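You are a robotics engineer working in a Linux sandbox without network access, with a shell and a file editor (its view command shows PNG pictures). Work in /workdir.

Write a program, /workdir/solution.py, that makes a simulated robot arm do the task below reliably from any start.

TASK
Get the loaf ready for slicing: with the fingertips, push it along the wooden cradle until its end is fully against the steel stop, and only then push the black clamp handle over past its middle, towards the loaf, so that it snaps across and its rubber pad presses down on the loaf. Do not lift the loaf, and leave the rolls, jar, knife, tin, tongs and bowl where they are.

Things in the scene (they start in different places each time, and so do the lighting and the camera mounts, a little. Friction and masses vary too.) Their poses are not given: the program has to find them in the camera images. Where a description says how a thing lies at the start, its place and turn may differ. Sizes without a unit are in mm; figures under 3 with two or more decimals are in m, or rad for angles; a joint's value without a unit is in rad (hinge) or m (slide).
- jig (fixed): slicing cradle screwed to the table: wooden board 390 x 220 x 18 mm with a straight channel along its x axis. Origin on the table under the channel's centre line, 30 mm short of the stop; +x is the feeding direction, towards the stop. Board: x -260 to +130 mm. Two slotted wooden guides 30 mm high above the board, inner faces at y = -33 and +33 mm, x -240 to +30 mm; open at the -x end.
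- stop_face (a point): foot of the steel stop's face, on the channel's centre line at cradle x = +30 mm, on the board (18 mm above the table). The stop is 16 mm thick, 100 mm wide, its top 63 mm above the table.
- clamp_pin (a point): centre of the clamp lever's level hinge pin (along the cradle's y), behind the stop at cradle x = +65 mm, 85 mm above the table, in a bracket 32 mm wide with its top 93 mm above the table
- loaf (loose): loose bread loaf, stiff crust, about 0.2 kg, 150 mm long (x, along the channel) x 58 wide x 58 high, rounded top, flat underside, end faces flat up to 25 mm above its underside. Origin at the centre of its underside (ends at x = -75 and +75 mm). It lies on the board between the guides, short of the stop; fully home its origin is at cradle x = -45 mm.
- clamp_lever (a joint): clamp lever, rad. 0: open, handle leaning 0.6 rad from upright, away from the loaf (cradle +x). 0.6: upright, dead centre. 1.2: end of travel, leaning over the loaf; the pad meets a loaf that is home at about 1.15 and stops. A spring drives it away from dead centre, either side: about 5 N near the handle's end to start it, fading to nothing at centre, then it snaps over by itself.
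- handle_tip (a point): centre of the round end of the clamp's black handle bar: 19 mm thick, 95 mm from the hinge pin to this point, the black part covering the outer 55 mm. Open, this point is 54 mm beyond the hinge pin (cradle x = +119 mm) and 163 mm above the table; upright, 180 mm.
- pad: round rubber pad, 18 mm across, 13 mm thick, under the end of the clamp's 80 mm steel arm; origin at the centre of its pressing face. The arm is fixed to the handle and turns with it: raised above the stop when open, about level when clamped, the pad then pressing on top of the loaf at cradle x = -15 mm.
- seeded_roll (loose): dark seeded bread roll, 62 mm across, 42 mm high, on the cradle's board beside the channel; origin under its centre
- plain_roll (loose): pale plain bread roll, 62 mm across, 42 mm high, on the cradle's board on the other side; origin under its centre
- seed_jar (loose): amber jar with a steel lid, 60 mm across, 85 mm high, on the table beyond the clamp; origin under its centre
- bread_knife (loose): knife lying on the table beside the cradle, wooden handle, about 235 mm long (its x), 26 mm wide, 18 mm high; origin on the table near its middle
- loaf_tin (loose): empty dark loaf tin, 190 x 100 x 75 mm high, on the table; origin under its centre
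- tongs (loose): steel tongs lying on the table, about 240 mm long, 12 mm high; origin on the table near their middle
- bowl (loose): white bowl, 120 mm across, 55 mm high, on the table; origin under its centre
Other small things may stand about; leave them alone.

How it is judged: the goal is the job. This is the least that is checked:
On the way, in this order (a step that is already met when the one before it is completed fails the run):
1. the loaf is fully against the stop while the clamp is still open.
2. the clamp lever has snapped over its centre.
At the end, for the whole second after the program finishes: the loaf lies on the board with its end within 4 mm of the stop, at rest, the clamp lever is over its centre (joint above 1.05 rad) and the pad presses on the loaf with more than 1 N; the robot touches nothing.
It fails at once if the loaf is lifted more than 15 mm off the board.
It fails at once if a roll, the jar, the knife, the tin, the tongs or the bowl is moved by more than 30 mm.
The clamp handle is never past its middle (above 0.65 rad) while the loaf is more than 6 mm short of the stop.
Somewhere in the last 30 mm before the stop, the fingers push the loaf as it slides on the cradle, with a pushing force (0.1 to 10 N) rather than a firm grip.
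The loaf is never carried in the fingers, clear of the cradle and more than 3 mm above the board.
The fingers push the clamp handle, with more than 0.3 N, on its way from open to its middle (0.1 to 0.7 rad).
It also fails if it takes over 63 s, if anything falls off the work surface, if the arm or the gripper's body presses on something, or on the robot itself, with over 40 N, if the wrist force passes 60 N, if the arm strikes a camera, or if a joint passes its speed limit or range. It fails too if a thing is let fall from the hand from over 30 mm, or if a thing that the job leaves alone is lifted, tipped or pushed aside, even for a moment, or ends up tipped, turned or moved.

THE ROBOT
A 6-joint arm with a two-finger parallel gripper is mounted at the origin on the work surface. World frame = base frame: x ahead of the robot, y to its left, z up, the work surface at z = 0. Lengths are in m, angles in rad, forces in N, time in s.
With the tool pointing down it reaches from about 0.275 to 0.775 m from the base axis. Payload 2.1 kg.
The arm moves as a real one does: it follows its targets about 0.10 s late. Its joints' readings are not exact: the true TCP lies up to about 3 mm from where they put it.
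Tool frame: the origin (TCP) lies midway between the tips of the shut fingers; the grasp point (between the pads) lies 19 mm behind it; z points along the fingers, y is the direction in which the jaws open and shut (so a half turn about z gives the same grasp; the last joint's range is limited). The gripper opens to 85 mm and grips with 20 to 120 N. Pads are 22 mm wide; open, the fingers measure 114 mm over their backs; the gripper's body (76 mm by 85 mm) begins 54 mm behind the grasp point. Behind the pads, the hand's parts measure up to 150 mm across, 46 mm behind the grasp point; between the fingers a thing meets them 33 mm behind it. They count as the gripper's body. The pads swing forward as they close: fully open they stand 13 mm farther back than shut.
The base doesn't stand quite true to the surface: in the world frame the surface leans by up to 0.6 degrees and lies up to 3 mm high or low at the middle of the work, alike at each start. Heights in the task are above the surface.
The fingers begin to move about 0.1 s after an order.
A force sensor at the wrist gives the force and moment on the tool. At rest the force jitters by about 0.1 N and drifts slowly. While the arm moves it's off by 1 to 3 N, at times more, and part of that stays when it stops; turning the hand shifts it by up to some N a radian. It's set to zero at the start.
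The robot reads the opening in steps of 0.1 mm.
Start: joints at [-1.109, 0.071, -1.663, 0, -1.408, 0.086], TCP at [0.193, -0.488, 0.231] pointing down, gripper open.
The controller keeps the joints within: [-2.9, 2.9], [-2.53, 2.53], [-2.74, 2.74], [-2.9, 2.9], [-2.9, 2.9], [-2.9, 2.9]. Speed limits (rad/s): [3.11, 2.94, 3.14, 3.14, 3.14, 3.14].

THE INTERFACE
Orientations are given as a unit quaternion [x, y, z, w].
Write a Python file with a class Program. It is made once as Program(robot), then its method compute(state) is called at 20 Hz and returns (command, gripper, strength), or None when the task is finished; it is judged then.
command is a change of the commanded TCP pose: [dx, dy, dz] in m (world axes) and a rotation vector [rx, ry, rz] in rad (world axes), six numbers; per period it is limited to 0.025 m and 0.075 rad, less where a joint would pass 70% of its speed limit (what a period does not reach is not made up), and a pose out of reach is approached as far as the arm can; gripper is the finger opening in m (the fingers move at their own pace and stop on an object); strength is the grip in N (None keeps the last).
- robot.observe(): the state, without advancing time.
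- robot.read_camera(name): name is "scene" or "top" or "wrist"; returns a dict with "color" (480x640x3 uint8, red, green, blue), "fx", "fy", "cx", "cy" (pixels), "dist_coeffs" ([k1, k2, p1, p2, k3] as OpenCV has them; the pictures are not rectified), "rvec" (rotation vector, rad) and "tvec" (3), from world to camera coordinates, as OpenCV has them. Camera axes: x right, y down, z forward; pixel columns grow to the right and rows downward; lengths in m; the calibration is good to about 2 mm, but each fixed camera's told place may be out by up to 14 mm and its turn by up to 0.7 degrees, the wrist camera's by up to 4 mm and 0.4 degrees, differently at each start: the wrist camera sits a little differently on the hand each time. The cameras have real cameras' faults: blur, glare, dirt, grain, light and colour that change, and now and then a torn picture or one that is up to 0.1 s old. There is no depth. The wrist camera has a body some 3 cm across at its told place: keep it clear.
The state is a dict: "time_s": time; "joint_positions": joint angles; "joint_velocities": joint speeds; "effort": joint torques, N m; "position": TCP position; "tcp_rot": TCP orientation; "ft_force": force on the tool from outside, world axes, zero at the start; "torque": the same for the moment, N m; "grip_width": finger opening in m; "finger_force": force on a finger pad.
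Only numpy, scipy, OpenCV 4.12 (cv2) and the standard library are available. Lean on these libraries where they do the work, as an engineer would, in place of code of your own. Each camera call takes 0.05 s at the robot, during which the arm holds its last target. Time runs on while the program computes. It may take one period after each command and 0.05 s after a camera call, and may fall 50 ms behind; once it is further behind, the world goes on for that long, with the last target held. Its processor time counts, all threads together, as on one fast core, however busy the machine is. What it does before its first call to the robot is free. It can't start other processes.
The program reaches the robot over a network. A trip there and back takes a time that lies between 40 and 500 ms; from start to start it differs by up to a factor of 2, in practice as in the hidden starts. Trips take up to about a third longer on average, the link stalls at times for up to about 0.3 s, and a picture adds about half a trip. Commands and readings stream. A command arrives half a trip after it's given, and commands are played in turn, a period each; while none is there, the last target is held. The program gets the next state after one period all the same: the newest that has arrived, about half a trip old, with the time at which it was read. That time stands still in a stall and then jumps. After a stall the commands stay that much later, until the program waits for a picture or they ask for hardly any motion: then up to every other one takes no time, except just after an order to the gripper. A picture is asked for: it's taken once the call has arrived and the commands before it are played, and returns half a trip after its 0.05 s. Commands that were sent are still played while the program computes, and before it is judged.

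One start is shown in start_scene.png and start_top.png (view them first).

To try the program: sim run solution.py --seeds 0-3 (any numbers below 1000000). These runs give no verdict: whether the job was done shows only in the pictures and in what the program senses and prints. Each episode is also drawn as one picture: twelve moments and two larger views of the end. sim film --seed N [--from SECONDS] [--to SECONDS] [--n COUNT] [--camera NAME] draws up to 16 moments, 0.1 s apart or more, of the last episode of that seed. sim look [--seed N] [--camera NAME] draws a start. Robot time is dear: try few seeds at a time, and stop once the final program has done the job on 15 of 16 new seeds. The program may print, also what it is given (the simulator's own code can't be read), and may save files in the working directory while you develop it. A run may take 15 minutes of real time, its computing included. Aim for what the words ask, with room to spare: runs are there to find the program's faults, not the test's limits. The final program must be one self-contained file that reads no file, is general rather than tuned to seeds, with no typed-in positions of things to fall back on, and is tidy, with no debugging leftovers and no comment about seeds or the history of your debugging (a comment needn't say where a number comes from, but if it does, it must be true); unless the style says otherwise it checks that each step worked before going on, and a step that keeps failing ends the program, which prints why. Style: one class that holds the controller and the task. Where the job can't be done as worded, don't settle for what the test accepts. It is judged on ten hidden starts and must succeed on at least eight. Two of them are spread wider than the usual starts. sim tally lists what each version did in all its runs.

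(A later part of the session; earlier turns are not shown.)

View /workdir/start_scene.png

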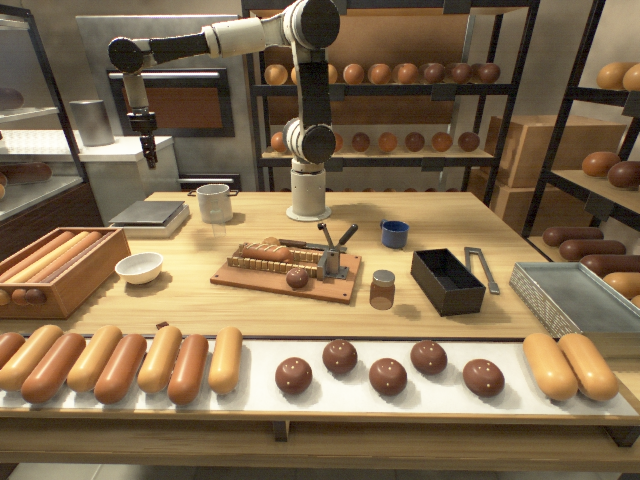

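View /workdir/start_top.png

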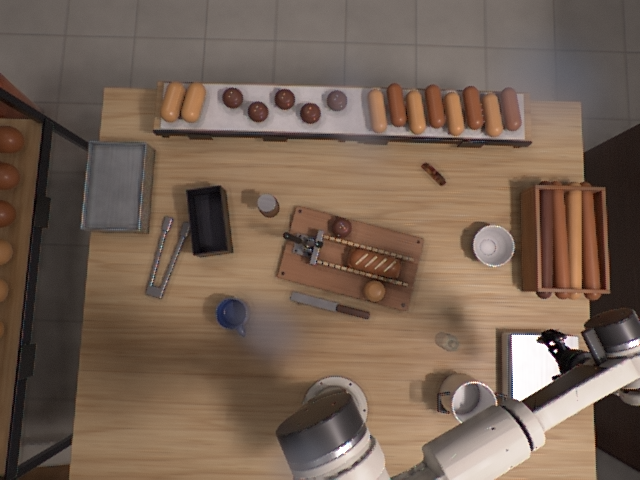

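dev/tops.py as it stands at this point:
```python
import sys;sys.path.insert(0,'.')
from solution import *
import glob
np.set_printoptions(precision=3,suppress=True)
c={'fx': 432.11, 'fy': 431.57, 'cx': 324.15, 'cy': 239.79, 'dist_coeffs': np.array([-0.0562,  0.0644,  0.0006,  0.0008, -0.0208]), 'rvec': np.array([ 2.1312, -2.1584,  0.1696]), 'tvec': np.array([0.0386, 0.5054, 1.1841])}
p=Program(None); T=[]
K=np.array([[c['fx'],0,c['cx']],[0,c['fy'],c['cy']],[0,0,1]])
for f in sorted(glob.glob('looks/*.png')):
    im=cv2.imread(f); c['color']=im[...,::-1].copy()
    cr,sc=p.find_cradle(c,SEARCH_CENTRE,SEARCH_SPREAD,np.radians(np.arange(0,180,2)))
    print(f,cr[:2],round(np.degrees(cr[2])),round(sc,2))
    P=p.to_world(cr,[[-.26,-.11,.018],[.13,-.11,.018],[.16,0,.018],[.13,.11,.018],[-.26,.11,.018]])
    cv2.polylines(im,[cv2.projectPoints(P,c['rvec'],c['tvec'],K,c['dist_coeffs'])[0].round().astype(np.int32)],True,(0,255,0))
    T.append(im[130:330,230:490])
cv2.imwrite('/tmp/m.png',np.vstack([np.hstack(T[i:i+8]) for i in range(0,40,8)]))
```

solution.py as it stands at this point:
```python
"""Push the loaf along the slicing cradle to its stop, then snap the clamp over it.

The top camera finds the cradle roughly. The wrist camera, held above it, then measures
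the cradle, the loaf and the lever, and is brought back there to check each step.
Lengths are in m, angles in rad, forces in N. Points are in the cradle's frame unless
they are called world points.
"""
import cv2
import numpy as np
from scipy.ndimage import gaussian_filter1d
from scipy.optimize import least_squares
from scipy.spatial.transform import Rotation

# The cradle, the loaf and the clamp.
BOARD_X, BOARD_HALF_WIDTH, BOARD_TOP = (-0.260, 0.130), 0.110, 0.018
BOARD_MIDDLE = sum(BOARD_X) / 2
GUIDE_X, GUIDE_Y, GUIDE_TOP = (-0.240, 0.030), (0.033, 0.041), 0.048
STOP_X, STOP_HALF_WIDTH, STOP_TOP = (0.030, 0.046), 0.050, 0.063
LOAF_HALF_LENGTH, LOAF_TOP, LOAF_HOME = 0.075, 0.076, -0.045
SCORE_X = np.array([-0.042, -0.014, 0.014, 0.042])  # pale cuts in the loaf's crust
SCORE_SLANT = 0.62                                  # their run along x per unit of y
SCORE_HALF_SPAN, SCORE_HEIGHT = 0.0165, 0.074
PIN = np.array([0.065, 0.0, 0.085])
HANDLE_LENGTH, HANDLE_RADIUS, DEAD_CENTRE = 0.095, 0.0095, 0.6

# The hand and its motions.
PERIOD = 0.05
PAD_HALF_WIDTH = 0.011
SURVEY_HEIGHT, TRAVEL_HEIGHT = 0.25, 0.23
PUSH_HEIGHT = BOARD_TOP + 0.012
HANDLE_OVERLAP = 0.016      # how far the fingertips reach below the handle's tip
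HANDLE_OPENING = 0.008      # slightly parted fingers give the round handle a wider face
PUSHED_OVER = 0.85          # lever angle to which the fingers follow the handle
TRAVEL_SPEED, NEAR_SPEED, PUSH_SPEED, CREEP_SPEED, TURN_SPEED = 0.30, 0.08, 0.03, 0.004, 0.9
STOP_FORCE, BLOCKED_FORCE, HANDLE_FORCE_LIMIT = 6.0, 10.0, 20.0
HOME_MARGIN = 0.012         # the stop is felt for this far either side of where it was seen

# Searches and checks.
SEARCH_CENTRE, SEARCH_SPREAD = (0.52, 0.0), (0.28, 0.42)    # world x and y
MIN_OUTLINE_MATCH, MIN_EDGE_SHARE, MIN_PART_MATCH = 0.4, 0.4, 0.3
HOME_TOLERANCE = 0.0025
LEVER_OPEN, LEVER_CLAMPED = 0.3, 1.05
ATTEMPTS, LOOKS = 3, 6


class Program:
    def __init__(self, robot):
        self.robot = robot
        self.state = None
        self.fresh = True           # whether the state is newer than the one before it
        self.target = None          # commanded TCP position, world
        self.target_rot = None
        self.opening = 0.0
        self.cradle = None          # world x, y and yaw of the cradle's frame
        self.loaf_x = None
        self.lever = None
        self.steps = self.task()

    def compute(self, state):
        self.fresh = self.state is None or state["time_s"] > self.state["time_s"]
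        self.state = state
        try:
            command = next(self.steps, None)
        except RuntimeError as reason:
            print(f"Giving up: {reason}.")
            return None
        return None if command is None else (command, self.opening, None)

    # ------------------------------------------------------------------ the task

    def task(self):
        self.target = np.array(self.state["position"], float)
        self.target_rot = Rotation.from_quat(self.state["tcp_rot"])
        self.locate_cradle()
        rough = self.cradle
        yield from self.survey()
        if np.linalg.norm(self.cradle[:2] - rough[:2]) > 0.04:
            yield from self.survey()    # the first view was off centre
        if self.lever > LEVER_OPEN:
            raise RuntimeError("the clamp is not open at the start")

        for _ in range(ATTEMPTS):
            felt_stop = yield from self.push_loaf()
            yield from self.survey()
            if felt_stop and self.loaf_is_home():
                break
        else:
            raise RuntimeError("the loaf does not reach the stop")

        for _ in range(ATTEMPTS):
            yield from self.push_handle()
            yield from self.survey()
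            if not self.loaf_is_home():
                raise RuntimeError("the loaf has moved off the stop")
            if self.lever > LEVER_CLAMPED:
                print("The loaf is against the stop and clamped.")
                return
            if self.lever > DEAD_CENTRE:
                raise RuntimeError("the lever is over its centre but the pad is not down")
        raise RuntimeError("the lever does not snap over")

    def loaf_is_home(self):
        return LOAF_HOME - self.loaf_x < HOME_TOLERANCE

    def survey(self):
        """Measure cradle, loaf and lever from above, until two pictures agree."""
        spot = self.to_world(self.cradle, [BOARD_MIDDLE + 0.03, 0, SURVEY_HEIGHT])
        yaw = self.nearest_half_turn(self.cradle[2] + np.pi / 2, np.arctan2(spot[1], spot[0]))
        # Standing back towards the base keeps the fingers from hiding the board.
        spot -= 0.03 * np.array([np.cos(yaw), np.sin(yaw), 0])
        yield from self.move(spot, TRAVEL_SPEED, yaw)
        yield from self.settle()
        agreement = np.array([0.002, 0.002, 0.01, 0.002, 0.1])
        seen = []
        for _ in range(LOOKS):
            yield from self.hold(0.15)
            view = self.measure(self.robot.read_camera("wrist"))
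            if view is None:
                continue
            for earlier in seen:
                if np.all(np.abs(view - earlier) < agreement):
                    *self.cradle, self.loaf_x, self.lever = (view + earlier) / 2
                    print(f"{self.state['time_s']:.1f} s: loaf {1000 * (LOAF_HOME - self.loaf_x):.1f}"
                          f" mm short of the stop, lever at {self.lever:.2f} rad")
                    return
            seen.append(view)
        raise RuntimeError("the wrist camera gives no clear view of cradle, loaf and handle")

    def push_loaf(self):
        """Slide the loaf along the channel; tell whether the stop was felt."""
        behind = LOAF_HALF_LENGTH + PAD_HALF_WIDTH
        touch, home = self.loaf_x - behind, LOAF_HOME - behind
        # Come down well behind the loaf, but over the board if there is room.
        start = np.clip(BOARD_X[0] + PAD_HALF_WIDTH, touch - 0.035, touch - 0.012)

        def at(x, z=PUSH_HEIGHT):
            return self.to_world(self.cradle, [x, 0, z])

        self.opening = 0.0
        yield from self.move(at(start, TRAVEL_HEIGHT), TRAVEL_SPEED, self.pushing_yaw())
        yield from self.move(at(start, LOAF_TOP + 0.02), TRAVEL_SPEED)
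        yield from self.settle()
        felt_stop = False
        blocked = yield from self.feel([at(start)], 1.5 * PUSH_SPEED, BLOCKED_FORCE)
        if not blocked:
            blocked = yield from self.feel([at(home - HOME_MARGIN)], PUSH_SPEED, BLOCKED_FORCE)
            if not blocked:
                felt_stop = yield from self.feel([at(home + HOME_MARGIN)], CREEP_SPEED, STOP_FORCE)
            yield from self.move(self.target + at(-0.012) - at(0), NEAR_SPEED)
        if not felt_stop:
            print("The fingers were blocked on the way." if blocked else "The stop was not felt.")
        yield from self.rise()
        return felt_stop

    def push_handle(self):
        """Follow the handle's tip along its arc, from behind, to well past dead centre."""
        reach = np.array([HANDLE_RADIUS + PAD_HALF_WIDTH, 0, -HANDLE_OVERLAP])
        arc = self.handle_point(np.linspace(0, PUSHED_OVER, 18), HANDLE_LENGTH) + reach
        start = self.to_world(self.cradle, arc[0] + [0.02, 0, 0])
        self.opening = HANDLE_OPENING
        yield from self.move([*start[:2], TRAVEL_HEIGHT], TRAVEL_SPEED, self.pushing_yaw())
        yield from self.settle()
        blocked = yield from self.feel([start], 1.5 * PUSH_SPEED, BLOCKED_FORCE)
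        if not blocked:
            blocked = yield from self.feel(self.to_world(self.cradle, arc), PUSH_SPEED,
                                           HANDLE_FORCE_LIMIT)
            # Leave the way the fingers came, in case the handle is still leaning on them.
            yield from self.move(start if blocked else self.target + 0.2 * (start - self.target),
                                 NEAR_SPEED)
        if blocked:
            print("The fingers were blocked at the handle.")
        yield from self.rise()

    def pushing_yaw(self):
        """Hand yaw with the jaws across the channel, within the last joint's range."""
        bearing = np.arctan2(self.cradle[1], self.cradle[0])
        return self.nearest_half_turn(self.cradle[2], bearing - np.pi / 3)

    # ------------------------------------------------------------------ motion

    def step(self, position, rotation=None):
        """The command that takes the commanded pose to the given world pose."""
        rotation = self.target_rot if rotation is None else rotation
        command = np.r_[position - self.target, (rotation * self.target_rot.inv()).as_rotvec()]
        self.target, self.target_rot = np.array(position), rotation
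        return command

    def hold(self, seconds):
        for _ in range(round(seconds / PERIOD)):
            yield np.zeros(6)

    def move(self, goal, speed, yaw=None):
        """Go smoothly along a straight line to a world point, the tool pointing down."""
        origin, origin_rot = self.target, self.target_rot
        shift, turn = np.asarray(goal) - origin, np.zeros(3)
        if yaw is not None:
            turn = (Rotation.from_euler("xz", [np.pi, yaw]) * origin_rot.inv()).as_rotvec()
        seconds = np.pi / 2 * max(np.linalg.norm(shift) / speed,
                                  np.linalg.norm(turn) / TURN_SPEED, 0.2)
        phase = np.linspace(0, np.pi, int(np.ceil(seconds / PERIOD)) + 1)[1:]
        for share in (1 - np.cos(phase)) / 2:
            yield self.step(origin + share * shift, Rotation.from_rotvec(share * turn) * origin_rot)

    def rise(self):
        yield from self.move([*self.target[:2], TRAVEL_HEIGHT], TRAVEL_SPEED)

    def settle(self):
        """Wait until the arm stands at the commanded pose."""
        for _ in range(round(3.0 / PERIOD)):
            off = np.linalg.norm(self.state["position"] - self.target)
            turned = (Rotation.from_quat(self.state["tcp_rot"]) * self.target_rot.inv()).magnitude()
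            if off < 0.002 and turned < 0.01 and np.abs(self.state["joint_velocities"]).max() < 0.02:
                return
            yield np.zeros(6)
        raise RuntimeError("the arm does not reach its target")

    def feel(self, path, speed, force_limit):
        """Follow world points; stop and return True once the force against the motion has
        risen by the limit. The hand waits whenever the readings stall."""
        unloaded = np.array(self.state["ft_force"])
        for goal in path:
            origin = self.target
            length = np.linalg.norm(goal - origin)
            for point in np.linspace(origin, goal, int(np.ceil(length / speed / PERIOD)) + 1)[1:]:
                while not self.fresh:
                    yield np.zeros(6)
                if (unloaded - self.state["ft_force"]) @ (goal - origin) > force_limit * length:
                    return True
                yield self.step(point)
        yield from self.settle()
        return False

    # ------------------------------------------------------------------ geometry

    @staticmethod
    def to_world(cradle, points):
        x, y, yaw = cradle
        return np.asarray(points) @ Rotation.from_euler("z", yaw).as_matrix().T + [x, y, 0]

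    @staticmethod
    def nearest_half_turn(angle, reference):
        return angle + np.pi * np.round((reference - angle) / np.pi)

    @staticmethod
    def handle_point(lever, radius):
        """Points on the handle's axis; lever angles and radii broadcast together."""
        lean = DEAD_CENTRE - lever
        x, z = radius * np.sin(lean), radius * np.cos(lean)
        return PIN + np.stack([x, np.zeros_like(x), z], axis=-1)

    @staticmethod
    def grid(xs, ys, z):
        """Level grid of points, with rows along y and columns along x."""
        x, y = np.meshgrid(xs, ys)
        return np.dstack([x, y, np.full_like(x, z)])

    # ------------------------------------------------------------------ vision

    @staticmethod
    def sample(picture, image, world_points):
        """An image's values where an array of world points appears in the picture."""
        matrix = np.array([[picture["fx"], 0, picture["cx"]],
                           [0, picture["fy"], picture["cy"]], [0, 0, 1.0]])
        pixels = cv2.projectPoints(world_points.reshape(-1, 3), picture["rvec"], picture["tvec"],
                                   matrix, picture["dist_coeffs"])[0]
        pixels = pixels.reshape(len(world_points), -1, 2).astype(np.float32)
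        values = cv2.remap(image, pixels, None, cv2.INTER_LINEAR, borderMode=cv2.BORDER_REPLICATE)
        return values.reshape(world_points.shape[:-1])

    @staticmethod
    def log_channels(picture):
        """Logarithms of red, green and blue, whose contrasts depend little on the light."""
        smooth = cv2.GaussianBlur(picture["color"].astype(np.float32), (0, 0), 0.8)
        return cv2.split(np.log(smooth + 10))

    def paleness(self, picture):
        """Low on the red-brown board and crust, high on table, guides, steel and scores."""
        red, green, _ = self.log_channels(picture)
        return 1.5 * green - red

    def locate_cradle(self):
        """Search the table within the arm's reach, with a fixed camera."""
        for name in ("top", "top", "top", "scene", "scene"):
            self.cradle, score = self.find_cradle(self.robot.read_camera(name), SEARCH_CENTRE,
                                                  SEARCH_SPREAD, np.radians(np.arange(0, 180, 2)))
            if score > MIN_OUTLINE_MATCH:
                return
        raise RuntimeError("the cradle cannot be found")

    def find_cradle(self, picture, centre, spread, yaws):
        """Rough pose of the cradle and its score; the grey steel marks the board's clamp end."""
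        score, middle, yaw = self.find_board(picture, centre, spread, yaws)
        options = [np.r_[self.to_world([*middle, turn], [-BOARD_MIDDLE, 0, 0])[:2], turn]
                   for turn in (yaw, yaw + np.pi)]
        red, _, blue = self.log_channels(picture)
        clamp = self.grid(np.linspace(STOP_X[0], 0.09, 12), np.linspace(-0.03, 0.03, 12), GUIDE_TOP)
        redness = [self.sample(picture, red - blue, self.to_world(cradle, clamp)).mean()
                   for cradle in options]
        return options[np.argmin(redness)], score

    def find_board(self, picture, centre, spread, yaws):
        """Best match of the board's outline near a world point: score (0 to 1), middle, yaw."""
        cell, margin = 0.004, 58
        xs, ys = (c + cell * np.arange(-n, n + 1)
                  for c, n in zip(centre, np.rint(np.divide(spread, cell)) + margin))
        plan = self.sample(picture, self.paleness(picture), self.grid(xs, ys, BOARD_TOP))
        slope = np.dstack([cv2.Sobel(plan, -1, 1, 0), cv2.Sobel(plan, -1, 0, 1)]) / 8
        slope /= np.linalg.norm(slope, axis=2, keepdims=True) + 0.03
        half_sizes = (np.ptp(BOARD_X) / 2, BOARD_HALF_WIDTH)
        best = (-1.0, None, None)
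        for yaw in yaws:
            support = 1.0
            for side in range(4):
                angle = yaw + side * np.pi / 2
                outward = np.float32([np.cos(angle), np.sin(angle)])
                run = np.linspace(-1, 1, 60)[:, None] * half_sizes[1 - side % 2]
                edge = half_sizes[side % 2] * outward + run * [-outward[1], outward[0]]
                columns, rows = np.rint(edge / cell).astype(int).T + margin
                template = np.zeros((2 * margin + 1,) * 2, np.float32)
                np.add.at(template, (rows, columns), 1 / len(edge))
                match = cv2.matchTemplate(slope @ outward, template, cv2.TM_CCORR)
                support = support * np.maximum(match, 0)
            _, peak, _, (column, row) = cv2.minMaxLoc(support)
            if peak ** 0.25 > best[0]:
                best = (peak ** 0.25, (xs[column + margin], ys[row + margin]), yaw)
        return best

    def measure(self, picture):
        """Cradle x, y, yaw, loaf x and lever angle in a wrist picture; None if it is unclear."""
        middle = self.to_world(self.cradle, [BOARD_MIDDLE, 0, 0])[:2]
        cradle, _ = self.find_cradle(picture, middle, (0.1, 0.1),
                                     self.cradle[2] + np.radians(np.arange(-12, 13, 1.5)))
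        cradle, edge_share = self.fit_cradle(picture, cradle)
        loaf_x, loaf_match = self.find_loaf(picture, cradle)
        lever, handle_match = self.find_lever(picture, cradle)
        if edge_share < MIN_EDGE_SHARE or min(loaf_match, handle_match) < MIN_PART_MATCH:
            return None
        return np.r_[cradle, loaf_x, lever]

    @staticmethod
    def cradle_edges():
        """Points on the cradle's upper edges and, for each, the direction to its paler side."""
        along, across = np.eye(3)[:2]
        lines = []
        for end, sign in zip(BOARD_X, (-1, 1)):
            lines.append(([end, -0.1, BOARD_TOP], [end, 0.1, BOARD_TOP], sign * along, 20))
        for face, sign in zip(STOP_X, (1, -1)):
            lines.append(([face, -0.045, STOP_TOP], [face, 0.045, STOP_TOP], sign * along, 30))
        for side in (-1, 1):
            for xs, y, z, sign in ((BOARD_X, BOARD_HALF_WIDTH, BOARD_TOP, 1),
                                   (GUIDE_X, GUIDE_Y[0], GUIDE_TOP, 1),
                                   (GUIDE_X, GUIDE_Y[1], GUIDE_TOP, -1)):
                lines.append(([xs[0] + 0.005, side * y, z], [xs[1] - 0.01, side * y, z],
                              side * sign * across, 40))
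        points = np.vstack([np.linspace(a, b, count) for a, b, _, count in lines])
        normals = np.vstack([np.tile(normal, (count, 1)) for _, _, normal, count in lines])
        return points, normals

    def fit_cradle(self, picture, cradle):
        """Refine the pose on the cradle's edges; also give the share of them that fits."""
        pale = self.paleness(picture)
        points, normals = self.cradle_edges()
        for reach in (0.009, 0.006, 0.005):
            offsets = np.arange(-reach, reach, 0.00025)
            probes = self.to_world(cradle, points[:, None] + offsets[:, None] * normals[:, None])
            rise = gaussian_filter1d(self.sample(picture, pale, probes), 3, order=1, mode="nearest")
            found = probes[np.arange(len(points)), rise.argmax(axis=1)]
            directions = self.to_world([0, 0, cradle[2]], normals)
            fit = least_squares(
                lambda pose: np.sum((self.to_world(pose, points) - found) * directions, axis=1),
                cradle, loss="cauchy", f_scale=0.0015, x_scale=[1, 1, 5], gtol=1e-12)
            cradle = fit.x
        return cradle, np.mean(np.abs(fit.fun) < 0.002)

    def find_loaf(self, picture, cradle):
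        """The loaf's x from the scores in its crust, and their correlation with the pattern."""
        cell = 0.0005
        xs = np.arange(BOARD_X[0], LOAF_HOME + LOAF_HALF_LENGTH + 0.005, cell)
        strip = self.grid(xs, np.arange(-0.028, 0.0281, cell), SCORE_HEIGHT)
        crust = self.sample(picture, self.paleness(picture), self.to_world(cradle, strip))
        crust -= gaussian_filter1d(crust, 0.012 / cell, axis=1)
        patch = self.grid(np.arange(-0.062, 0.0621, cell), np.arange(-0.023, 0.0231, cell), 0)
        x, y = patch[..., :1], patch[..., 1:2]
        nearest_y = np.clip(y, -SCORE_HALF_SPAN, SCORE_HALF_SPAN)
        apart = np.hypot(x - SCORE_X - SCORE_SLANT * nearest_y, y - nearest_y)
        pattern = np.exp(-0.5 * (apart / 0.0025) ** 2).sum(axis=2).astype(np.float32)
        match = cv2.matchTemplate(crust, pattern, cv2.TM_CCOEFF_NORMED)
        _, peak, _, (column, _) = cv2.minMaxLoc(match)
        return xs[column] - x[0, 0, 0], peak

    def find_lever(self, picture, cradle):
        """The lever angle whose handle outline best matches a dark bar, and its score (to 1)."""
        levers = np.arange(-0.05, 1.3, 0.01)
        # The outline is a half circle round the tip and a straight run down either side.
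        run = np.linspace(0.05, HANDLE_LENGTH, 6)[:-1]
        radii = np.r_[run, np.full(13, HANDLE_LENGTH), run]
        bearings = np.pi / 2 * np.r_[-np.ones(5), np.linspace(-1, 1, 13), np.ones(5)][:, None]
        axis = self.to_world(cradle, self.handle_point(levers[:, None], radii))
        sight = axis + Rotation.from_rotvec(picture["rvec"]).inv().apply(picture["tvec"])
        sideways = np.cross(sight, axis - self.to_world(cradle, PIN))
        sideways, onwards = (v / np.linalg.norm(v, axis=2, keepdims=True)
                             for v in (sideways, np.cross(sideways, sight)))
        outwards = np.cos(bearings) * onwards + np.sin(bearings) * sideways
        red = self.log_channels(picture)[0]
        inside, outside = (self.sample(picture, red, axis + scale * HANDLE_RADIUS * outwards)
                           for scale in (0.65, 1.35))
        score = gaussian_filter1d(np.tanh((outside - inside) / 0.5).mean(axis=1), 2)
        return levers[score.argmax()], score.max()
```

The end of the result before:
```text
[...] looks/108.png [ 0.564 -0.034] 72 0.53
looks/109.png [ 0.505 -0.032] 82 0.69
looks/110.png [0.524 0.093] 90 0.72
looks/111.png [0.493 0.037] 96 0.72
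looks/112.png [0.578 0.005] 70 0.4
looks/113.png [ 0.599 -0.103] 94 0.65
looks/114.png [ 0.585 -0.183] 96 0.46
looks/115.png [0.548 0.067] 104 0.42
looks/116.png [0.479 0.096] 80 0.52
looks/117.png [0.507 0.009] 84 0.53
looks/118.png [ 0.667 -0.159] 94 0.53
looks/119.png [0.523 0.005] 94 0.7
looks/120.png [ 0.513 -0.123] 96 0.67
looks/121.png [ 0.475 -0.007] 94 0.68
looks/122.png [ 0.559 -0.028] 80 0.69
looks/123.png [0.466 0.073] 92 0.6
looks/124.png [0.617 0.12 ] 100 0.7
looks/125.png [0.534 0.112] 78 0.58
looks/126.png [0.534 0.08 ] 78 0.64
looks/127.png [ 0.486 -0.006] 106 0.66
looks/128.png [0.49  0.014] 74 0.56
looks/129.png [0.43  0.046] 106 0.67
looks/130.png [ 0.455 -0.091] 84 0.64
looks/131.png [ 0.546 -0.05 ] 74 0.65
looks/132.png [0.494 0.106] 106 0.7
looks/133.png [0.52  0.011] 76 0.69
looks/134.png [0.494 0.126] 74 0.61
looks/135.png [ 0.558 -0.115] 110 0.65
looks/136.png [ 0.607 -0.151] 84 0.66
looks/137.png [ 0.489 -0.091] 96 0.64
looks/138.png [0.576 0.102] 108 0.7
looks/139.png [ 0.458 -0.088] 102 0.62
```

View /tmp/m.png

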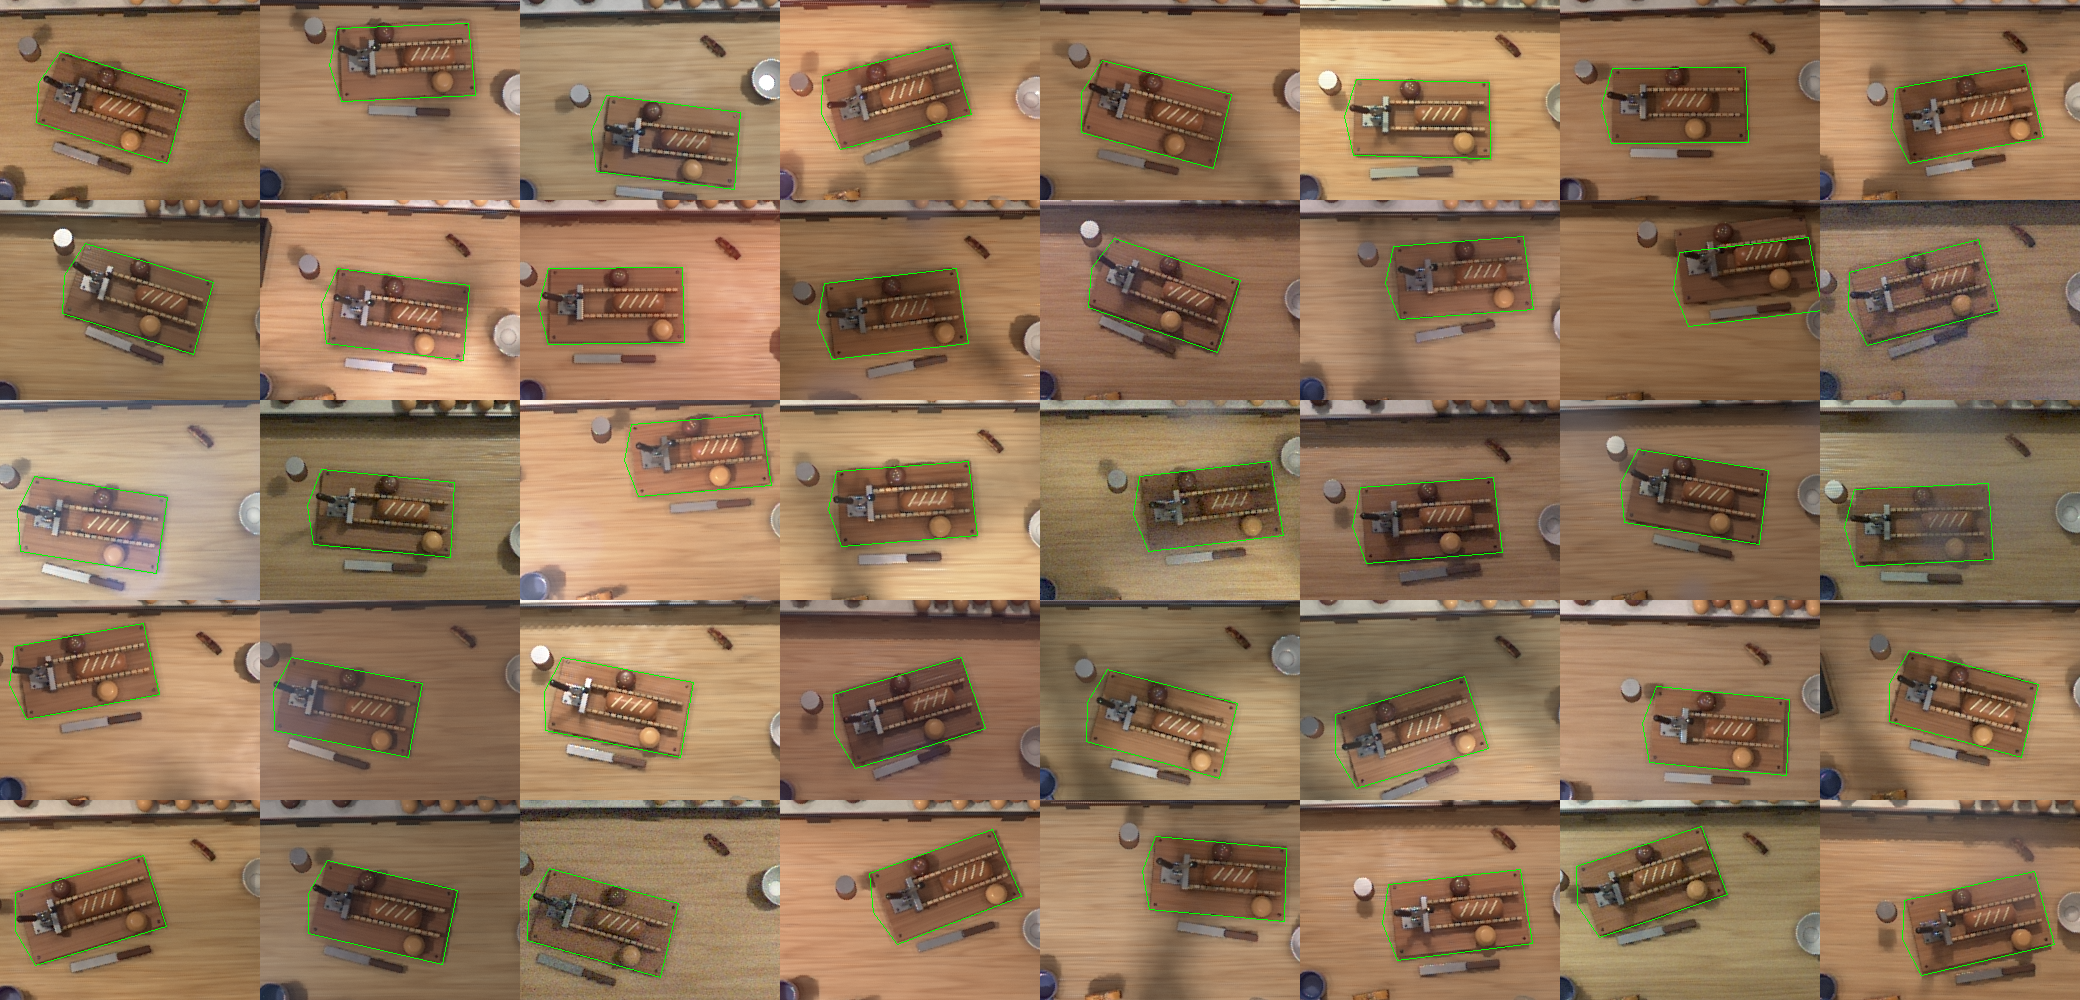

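```bash
cd /workdir; python3 - <<'E'
s=open('solution.py').read()
i=s.index('    def find_cradle('); j=s.index('    def measure(')
s=s[:i]+'''    def find_cradle(self, picture, centre, spread, yaws):
        """Rough pose of the cradle near a world point, and how well its edges match (to 1)."""
        cell, margin = 0.004, 72
        xs, ys = (c + cell * np.arange(-n, n + 1)
                  for c, n in zip(centre, np.rint(np.divide(spread, cell)) + margin))
        pale = self.paleness(picture)
        points, normals = self.cradle_edges()
        # One plan view of the picture's edge directions for each height that has edges.
        slopes = {}
        for height in np.unique(points[:, 2]):
            plan = self.sample(picture, pale, self.grid(xs, ys, height))
            slope = np.dstack(np.gradient(plan)[::-1])
            slopes[height] = slope / (np.linalg.norm(slope, axis=2, keepdims=True) + 0.03)
        best_pose, best_score = None, -np.inf
        for yaw in yaws:
            columns, rows, _ = np.rint(self.to_world([0, 0, yaw], points) / cell).astype(int).T
            directions = self.to_world([0, 0, yaw], normals)[:, :2]
            match = 0
            for height, slope in slopes.items():
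                level = points[:, 2] == height
                template = np.zeros((2 * margin + 1, 2 * margin + 1, 2), np.float32)
                np.add.at(template, (rows[level] + margin, columns[level] + margin), directions[level])
                match = match + cv2.matchTemplate(slope, template, cv2.TM_CCORR)
            _, score, _, (column, row) = cv2.minMaxLoc(match / len(points))
            if score > best_score:
                best_pose, best_score = np.array([xs[column + margin], ys[row + margin], yaw]), score
        return best_pose, best_score

'''+s[j:]
s=s.replace('''        middle = self.to_world(self.cradle, [BOARD_MIDDLE, 0, 0])[:2]
        cradle, _ = self.find_cradle(picture, middle, (0.1, 0.1),
                                     self.cradle[2] + np.radians(np.arange(-12, 13, 1.5)))''','''        cradle, _ = self.find_cradle(picture, self.cradle[:2], (0.08, 0.08),
                                     self.cradle[2] + np.radians(np.arange(-9, 10, 1.5)))''')
s=s.replace("np.arange(0, 180, 2)","np.arange(0, 360, 2)")
open('solution.py','w').write(s)
t=open('dev/tops.py').read()
t=t.replace("cr,sc=p.find_cradle(c,SEARCH_CENTRE,SEARCH_SPREAD,np.radians(np.arange(0,180,2)))","import time;t0=time.process_time();cr,sc=p.find_cradle(c,SEARCH_CENTRE,SEARCH_SPREAD,np.radians(np.arange(0,180,2)));t0=time.process_time()-t0; s2=p.find_cradle(c,SEARCH_CENTRE,SEARCH_SPREAD,np.radians(np.arange(180,360,2)))[1]").replace("round(sc,2))","round(sc,2),round(s2,2),round(t0,2))")
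open('dev/tops.py','w').write(t)
E
python3 dev/tops.py
```

View /tmp/m.png

```text
looks/100.png [0.536 0.044] 72 0.7 0.51 1.44
looks/101.png [ 0.656 -0.056] 92 0.55 0.45 1.34
looks/102.png [ 0.428 -0.064] 82 0.73 0.51 1.36
looks/103.png [0.536 0.028] 104 0.73 0.53 1.34
looks/104.png [0.52  0.028] 74 0.74 0.55 1.25
looks/105.png [0.488 0.02 ] 90 0.65 0.47 1.29
looks/106.png [0.528 0.028] 90 0.74 0.55 1.28
looks/107.png [ 0.488 -0.064] 100 0.75 0.53 1.35
looks/108.png [ 0.568 -0.036] 72 0.62 0.48 1.38
looks/109.png [ 0.504 -0.036] 80 0.69 0.52 1.35
looks/110.png [0.524 0.092] 90 0.68 0.5 1.37
looks/111.png [0.492 0.036] 96 0.72 0.54 1.35
looks/112.png [0.584 0.008] 70 0.56 0.48 1.29
looks/113.png [ 0.6   -0.104] 94 0.68 0.46 1.31
looks/114.png [ 0.648 -0.168] 98 0.47 0.37 1.39
looks/115.png [0.556 0.068] 104 0.55 0.41 1.45
looks/116.png [0.48 0.1 ] 80 0.61 0.48 1.51
looks/117.png [0.512 0.008] 84 0.57 0.43 1.44
looks/118.png [ 0.668 -0.156] 96 0.58 0.45 1.48
looks/119.png [0.524 0.004] 94 0.74 0.55 1.45
looks/120.png [ 0.512 -0.124] 96 0.69 0.57 1.52
looks/121.png [ 0.48  -0.008] 94 0.65 0.47 1.47
looks/122.png [ 0.564 -0.028] 80 0.73 0.58 1.41
looks/123.png [0.472 0.072] 90 0.64 0.46 1.41
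looks/124.png [0.616 0.12 ] 100 0.73 0.53 1.37
looks/125.png [0.532 0.112] 78 0.66 0.5 1.35
looks/126.png [0.536 0.076] 78 0.67 0.49 1.37
looks/127.png [ 0.492 -0.008] 106 0.69 0.47 1.39
looks/128.png [0.488 0.012] 74 0.63 0.46 1.39
looks/129.png [0.428 0.044] 106 0.64 0.5 1.4
looks/130.png [ 0.456 -0.088] 84 0.67 0.51 1.37
looks/131.png [ 0.544 -0.048] 74 0.66 0.47 1.33
looks/132.png [0.496 0.108] 106 0.73 0.58 1.24
looks/133.png [0.52  0.016] 76 0.73 0.59 1.17
looks/134.png [0.492 0.124] 74 0.65 0.51 1.22
looks/135.png [ 0.56  -0.116] 110 0.72 0.55 1.29
looks/136.png [ 0.608 -0.152] 84 0.71 0.52 1.29
looks/137.png [ 0.492 -0.088] 96 0.66 0.48 1.33
looks/138.png [0.576 0.104] 108 0.69 0.54 1.32
looks/139.png [ 0.46  -0.088] 102 0.67 0.51 1.31
```

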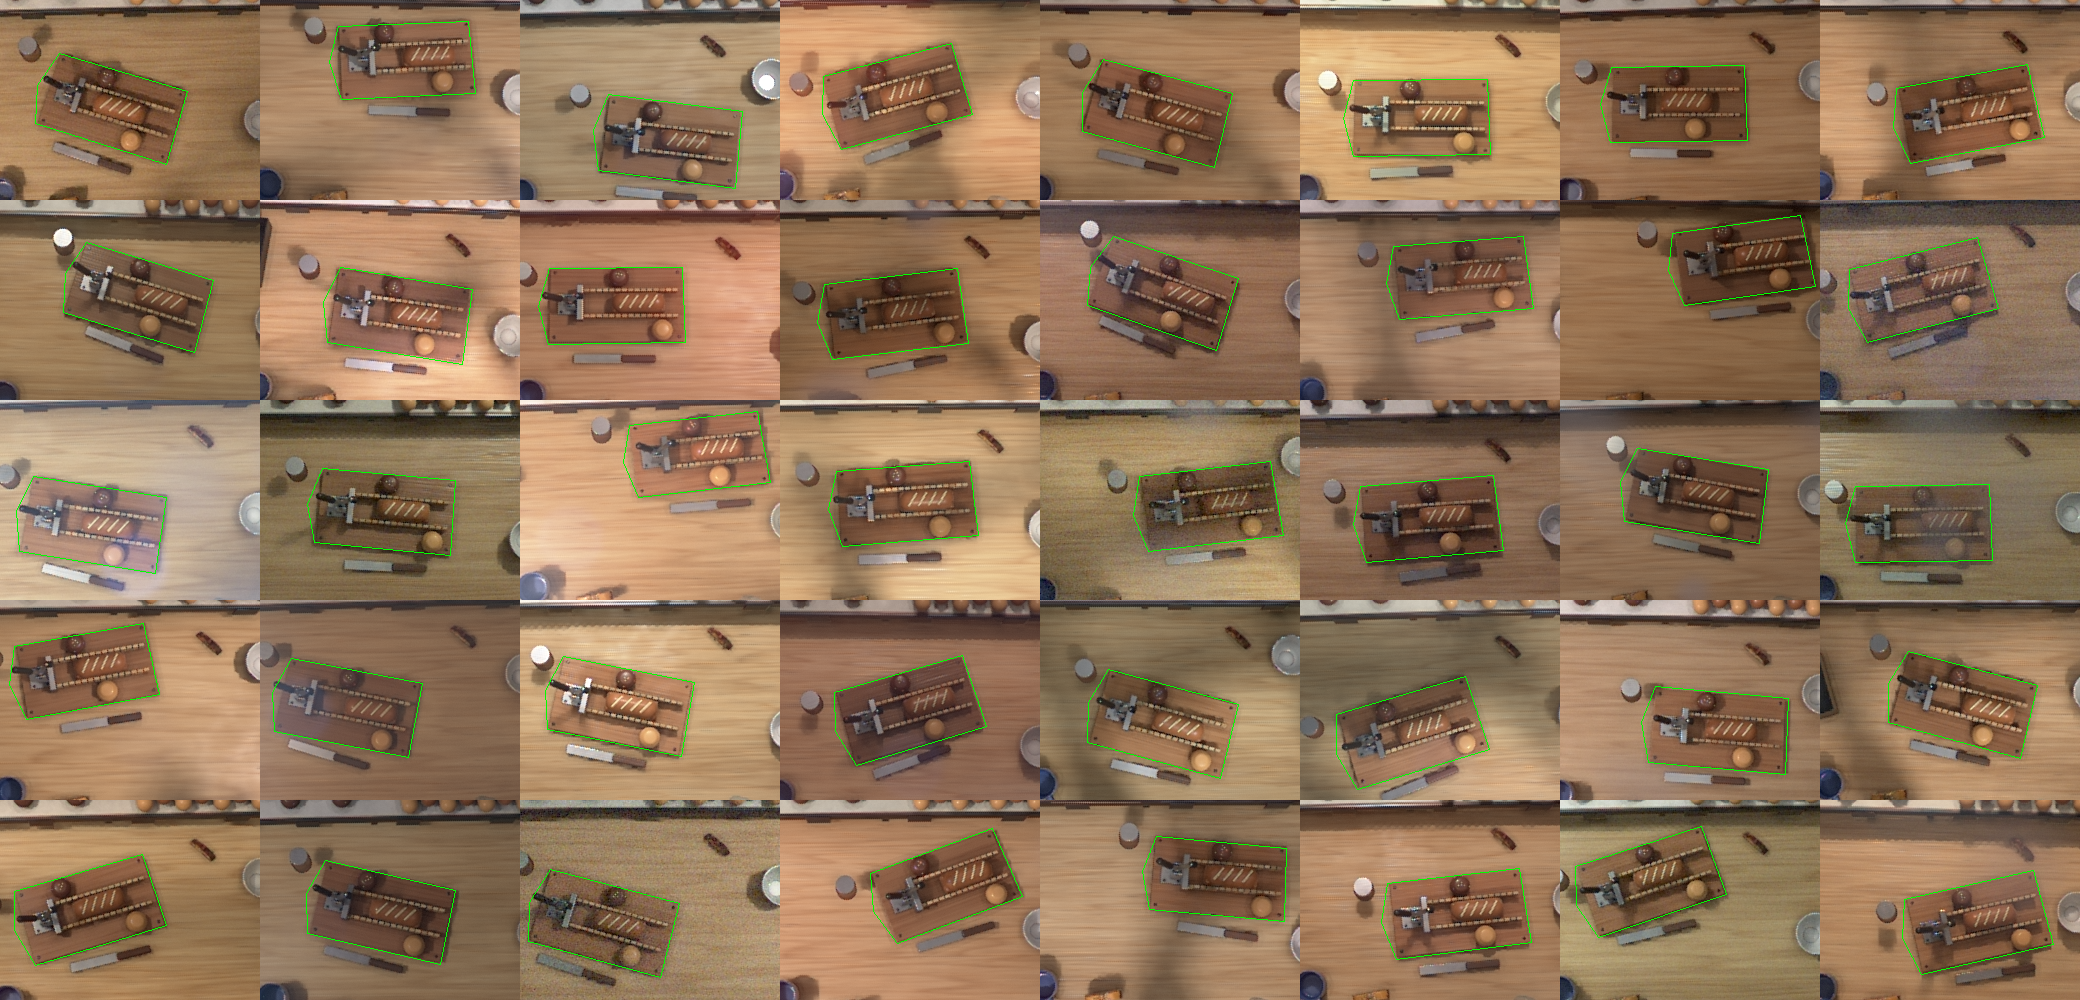

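```bash
cd /workdir; python3 - <<'E'
s=open('solution.py').read()
s=s.replace('''        cradle, _ = self.find_cradle(picture, self.cradle[:2], (0.08, 0.08),
                                     self.cradle[2] + np.radians(np.arange(-9, 10, 1.5)))''','''        middle = self.to_world(self.cradle, [BOARD_MIDDLE, 0, 0])[:2]
        yaws = self.cradle[2] + np.radians(np.arange(-8, 9, 2))
        cradle, _ = self.find_cradle(picture, middle, (0.13, 0.13), np.r_[yaws, yaws + np.pi])''')
s=s.replace("MIN_PART_MATCH = 0.4, 0.4, 0.3","MIN_PART_MATCH = 0.35, 0.4, 0.3")
open('solution.py','w').write(s)
E
cat solution.py dev/logtail.py > dev/logged.py; for s in 114 118 112 129 115; do sim run dev/logged.py --seeds $s; done
cat > dev/qual.py <<'E'
import sys;sys.path.insert(0,'.')
from solution import *
import pickle,glob
np.set_printoptions(precision=3,suppress=True,linewidth=150)
T=[]
for f in sys.argv[1:]:
    D=pickle.load(open(f,'rb')); p=Program(None); print(f); r=[]
    for n,t,cr,c in D['pics']:
        if n!='wrist': continue
        p.cradle=cr; v=p.measure(c)
        if v is None: print('  none'); continue
        print('  %.1f'%t,v,np.array([p.fit_cradle(c,v[:3])[1],p.find_loaf(c,v[:3])[1],p.find_lever(c,v[:3])[1]])); r.append(c['color'][20:320,60:540])
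    T.append(np.hstack([r[0],r[len(r)//2],r[-1]]))
    L=np.array(D['log']); Ri=Rotation.from_euler('z',-L[-1,12]); P=Ri.apply(L[:,1:4]-np.r_[L[-1,10:12],0]); F=Ri.apply(L[:,7:10])
    lo=P[:,2]<.04; h=(P[:,2]<.17)&(P[:,0]>0)
    print('  stop at',P[lo,0].max().round(4),'Fmin',F[lo].min(0),'Fmax',F[lo].max(0),'| handle contact',P[h&(F[:,0]>3),0].max().round(4),F[h].min(0),F[h].max(0),'q6',L[:,-1].min().round(2),L[:,-1].max().round(2))
cv2.imwrite('/tmp/m.png',np.vstack(T)[...,::-1])
E
python3 dev/qual.py $(ls -t data/r*.pkl | head -5)
```

View /tmp/m.png

```text
seed 114: ran (39.79 s, 3.65 s of it while the program computed)
  peaks (forces smoothed over 0.04 s; joint_speed as a share of its limit): {'wrist_N': 10.06, 'joint_speed': 0.34}
  printed:
    6.1 s: loaf 59.0 mm short of the stop, lever at 0.10 rad
    23.7 s: loaf -1.8 mm short of the stop, lever at 0.08 rad
    38.2 s: loaf -2.0 mm short of the stop, lever at 1.14 rad
    The loaf is against the stop and clamped.
    data/r6_1489.pkl [ 0.627 -0.149  1.711]
seed 114 drawn, picture: /workdir/pics/film_8_114.png
1 run
seed 118: ran (40.77 s, 3.42 s of it while the program computed)
  peaks (forces smoothed over 0.04 s; joint_speed as a share of its limit): {'wrist_N': 13.03, 'joint_speed': 0.33}
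  printed:
    6.3 s: loaf 67.5 mm short of the stop, lever at 0.07 rad
    24.5 s: loaf -1.5 mm short of the stop, lever at 0.07 rad
    39.1 s: loaf -1.5 mm short of the stop, lever at 1.13 rad
    The loaf is against the stop and clamped.
    data/r7_1247.pkl [ 0.637 -0.125  1.631]
seed 118 drawn, picture: /workdir/pics/film_9_118.png
1 run
seed 112: ran (43.17 s, 3.77 s of it while the program computed)
  peaks (forces smoothed over 0.04 s; joint_speed as a share of its limit): {'wrist_N': 11.38, 'joint_speed': 0.32}
  printed:
    7.0 s: loaf 89.0 mm short of the stop, lever at -0.05 rad
    26.7 s: loaf -2.0 mm short of the stop, lever at -0.05 rad
    41.5 s: loaf -2.0 mm short of the stop, lever at 1.14 rad
    The loaf is against the stop and clamped.
    data/r8_140.pkl [0.559 0.014 1.239]
seed 112 drawn, picture: /workdir/pics/film_10_112.png
1 run
seed 129: ran (40.43 s, 3.55 s of it while the program computed)
  peaks (forces smoothed over 0.04 s; joint_speed as a share of its limit): {'wrist_N': 10.78, 'joint_speed': 0.36}
  printed:
    6.6 s: loaf 50.5 mm short of the stop, lever at 0.01 rad
    24.3 s: loaf -1.5 mm short of the stop, lever at 0.00 rad
    38.7 s: loaf -1.5 mm short of the stop, lever at 1.13 rad
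    The loaf is against the stop and clamped.
    data/r9_749.pkl [0.429 0.075 1.837]
seed 129 drawn, picture: /workdir/pics/film_11_129.png
1 run
seed 115: ran (42.14 s, 3.68 s of it while the program computed)
  peaks (forces smoothed over 0.04 s; joint_speed as a share of its limit): {'wrist_N': 13.53, 'joint_speed': 0.34}
  printed:
    7.0 s: loaf 91.0 mm short of the stop, lever at 0.03 rad
    26.1 s: loaf -2.5 mm short of the stop, lever at 0.03 rad
    40.4 s: loaf -3.0 mm short of the stop, lever at 1.13 rad
    The loaf is against the stop and clamped.
    data/r10_800.pkl [0.527 0.08  1.788]
seed 115 drawn, picture: /workdir/pics/film_12_115.png
1 run
data/r10_800.pkl
  6.4 [ 0.526  0.08   1.788 -0.136  0.03 ] [0.782 0.826 0.969]
  7.0 [ 0.526  0.08   1.789 -0.136  0.03 ] [0.774 0.826 0.968]
  25.6 [ 0.527  0.08   1.787 -0.042  0.03 ] [0.776 0.802 0.969]
  26.1 [ 0.527  0.08   1.788 -0.042  0.03 ] [0.753 0.804 0.97 ]
  39.9 [ 0.527  0.08   1.788 -0.042  1.13 ] [0.721 0.767 0.608]
  40.4 [ 0.527  0.08   1.787 -0.042  1.13 ] [0.726 0.765 0.609]
  stop at -0.1281 Fmin [-9.453 -1.705 -1.632] Fmax [1.235 0.64  0.793] | handle contact 0.1406 [-0.522 -0.758 -2.166] [9.71  3.604 8.893] q6 -0.07 1.88
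data/r9_749.pkl
  6.0 [ 0.428  0.075  1.837 -0.095  0.01 ] [0.835 0.832 0.953]
  6.6 [ 0.429  0.075  1.837 -0.095  0.01 ] [0.838 0.832 0.955]
  23.7 [ 0.429  0.075  1.837 -0.043  0.   ] [0.871 0.844 0.953]
  24.3 [ 0.429  0.075  1.837 -0.043  0.   ] [0.859 0.843 0.953]
  38.1 [ 0.429  0.075  1.837 -0.043  1.13 ] [0.841 0.82  0.595]
  38.7 [ 0.429  0.075  1.838 -0.043  1.13 ] [0.856 0.821 0.601]
  stop at -0.1297 Fmin [-10.061  -1.642  -1.697] Fmax [0.888 0.953 0.919] | handle contact 0.1382 [-0.43  -2.049 -2.608] [7.62  0.704 8.783] q6 -0.07 1.94
data/r8_140.pkl
  6.5 [ 0.559  0.014  1.236 -0.134 -0.05 ] [0.771 0.864 0.701]
  7.0 [ 0.559  0.014  1.237 -0.134 -0.05 ] [0.756 0.864 0.697]
  26.2 [ 0.559  0.014  1.239 -0.043 -0.05 ] [0.747 0.871 0.799]
  26.7 [ 0.559  0.014  1.239 -0.043 -0.05 ] [0.753 0.872 0.8  ]
  40.9 [ 0.559  0.014  1.238 -0.043  1.14 ] [0.709 0.82  0.732]
  41.5 [ 0.559  0.014  1.239 -0.043  1.14 ] [0.729 0.819 0.729]
  stop at -0.1268 Fmin [-11.004  -1.072  -1.438] Fmax [1.006 0.805 1.786] | handle contact 0.141 [-1.269 -1.125 -2.515] [7.439 3.537 8.476] q6 0.09 2.24
data/r7_1247.pkl
  5.7 [ 0.637 -0.125  1.631 -0.112  0.07 ] [0.865 0.864 0.781]
  6.3 [ 0.637 -0.125  1.63  -0.112  0.07 ] [0.871 0.859 0.783]
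  24.1 [ 0.637 -0.125  1.631 -0.043  0.07 ] [0.888 0.88  0.755]
  24.5 [ 0.637 -0.125  1.631 -0.043  0.07 ] [0.897 0.88  0.748]
  38.6 [ 0.637 -0.125  1.631 -0.043  1.13 ] [0.868 0.826 0.528]
  39.1 [ 0.637 -0.125  1.63  -0.043  1.13 ] [0.853 0.824 0.512]
  stop at -0.1303 Fmin [-7.961 -1.365 -1.154] Fmax [0.419 0.855 0.888] | handle contact 0.1385 [-1.269 -1.039 -1.753] [ 8.576  2.47  10.854] q6 -0.26 1.64
data/r6_1489.pkl
  5.6 [ 0.626 -0.149  1.712 -0.104  0.1  ] [0.882 0.859 0.971]
  6.1 [ 0.626 -0.149  1.712 -0.104  0.09 ] [0.856 0.86  0.972]
  23.2 [ 0.627 -0.149  1.712 -0.043  0.08 ] [0.844 0.856 0.966]
  23.7 [ 0.627 -0.149  1.712 -0.043  0.08 ] [0.838 0.856 0.966]
  37.7 [ 0.627 -0.149  1.711 -0.043  1.14 ] [0.803 0.797 0.738]
  38.2 [ 0.627 -0.149  1.711 -0.043  1.14 ] [0.815 0.797 0.741]
  stop at -0.1295 Fmin [-8.267 -0.693 -1.742] Fmax [0.771 1.374 0.262] | handle contact 0.1389 [-0.636 -0.44  -2.177] [7.505 2.377 6.844] q6 -0.4 1.52
```

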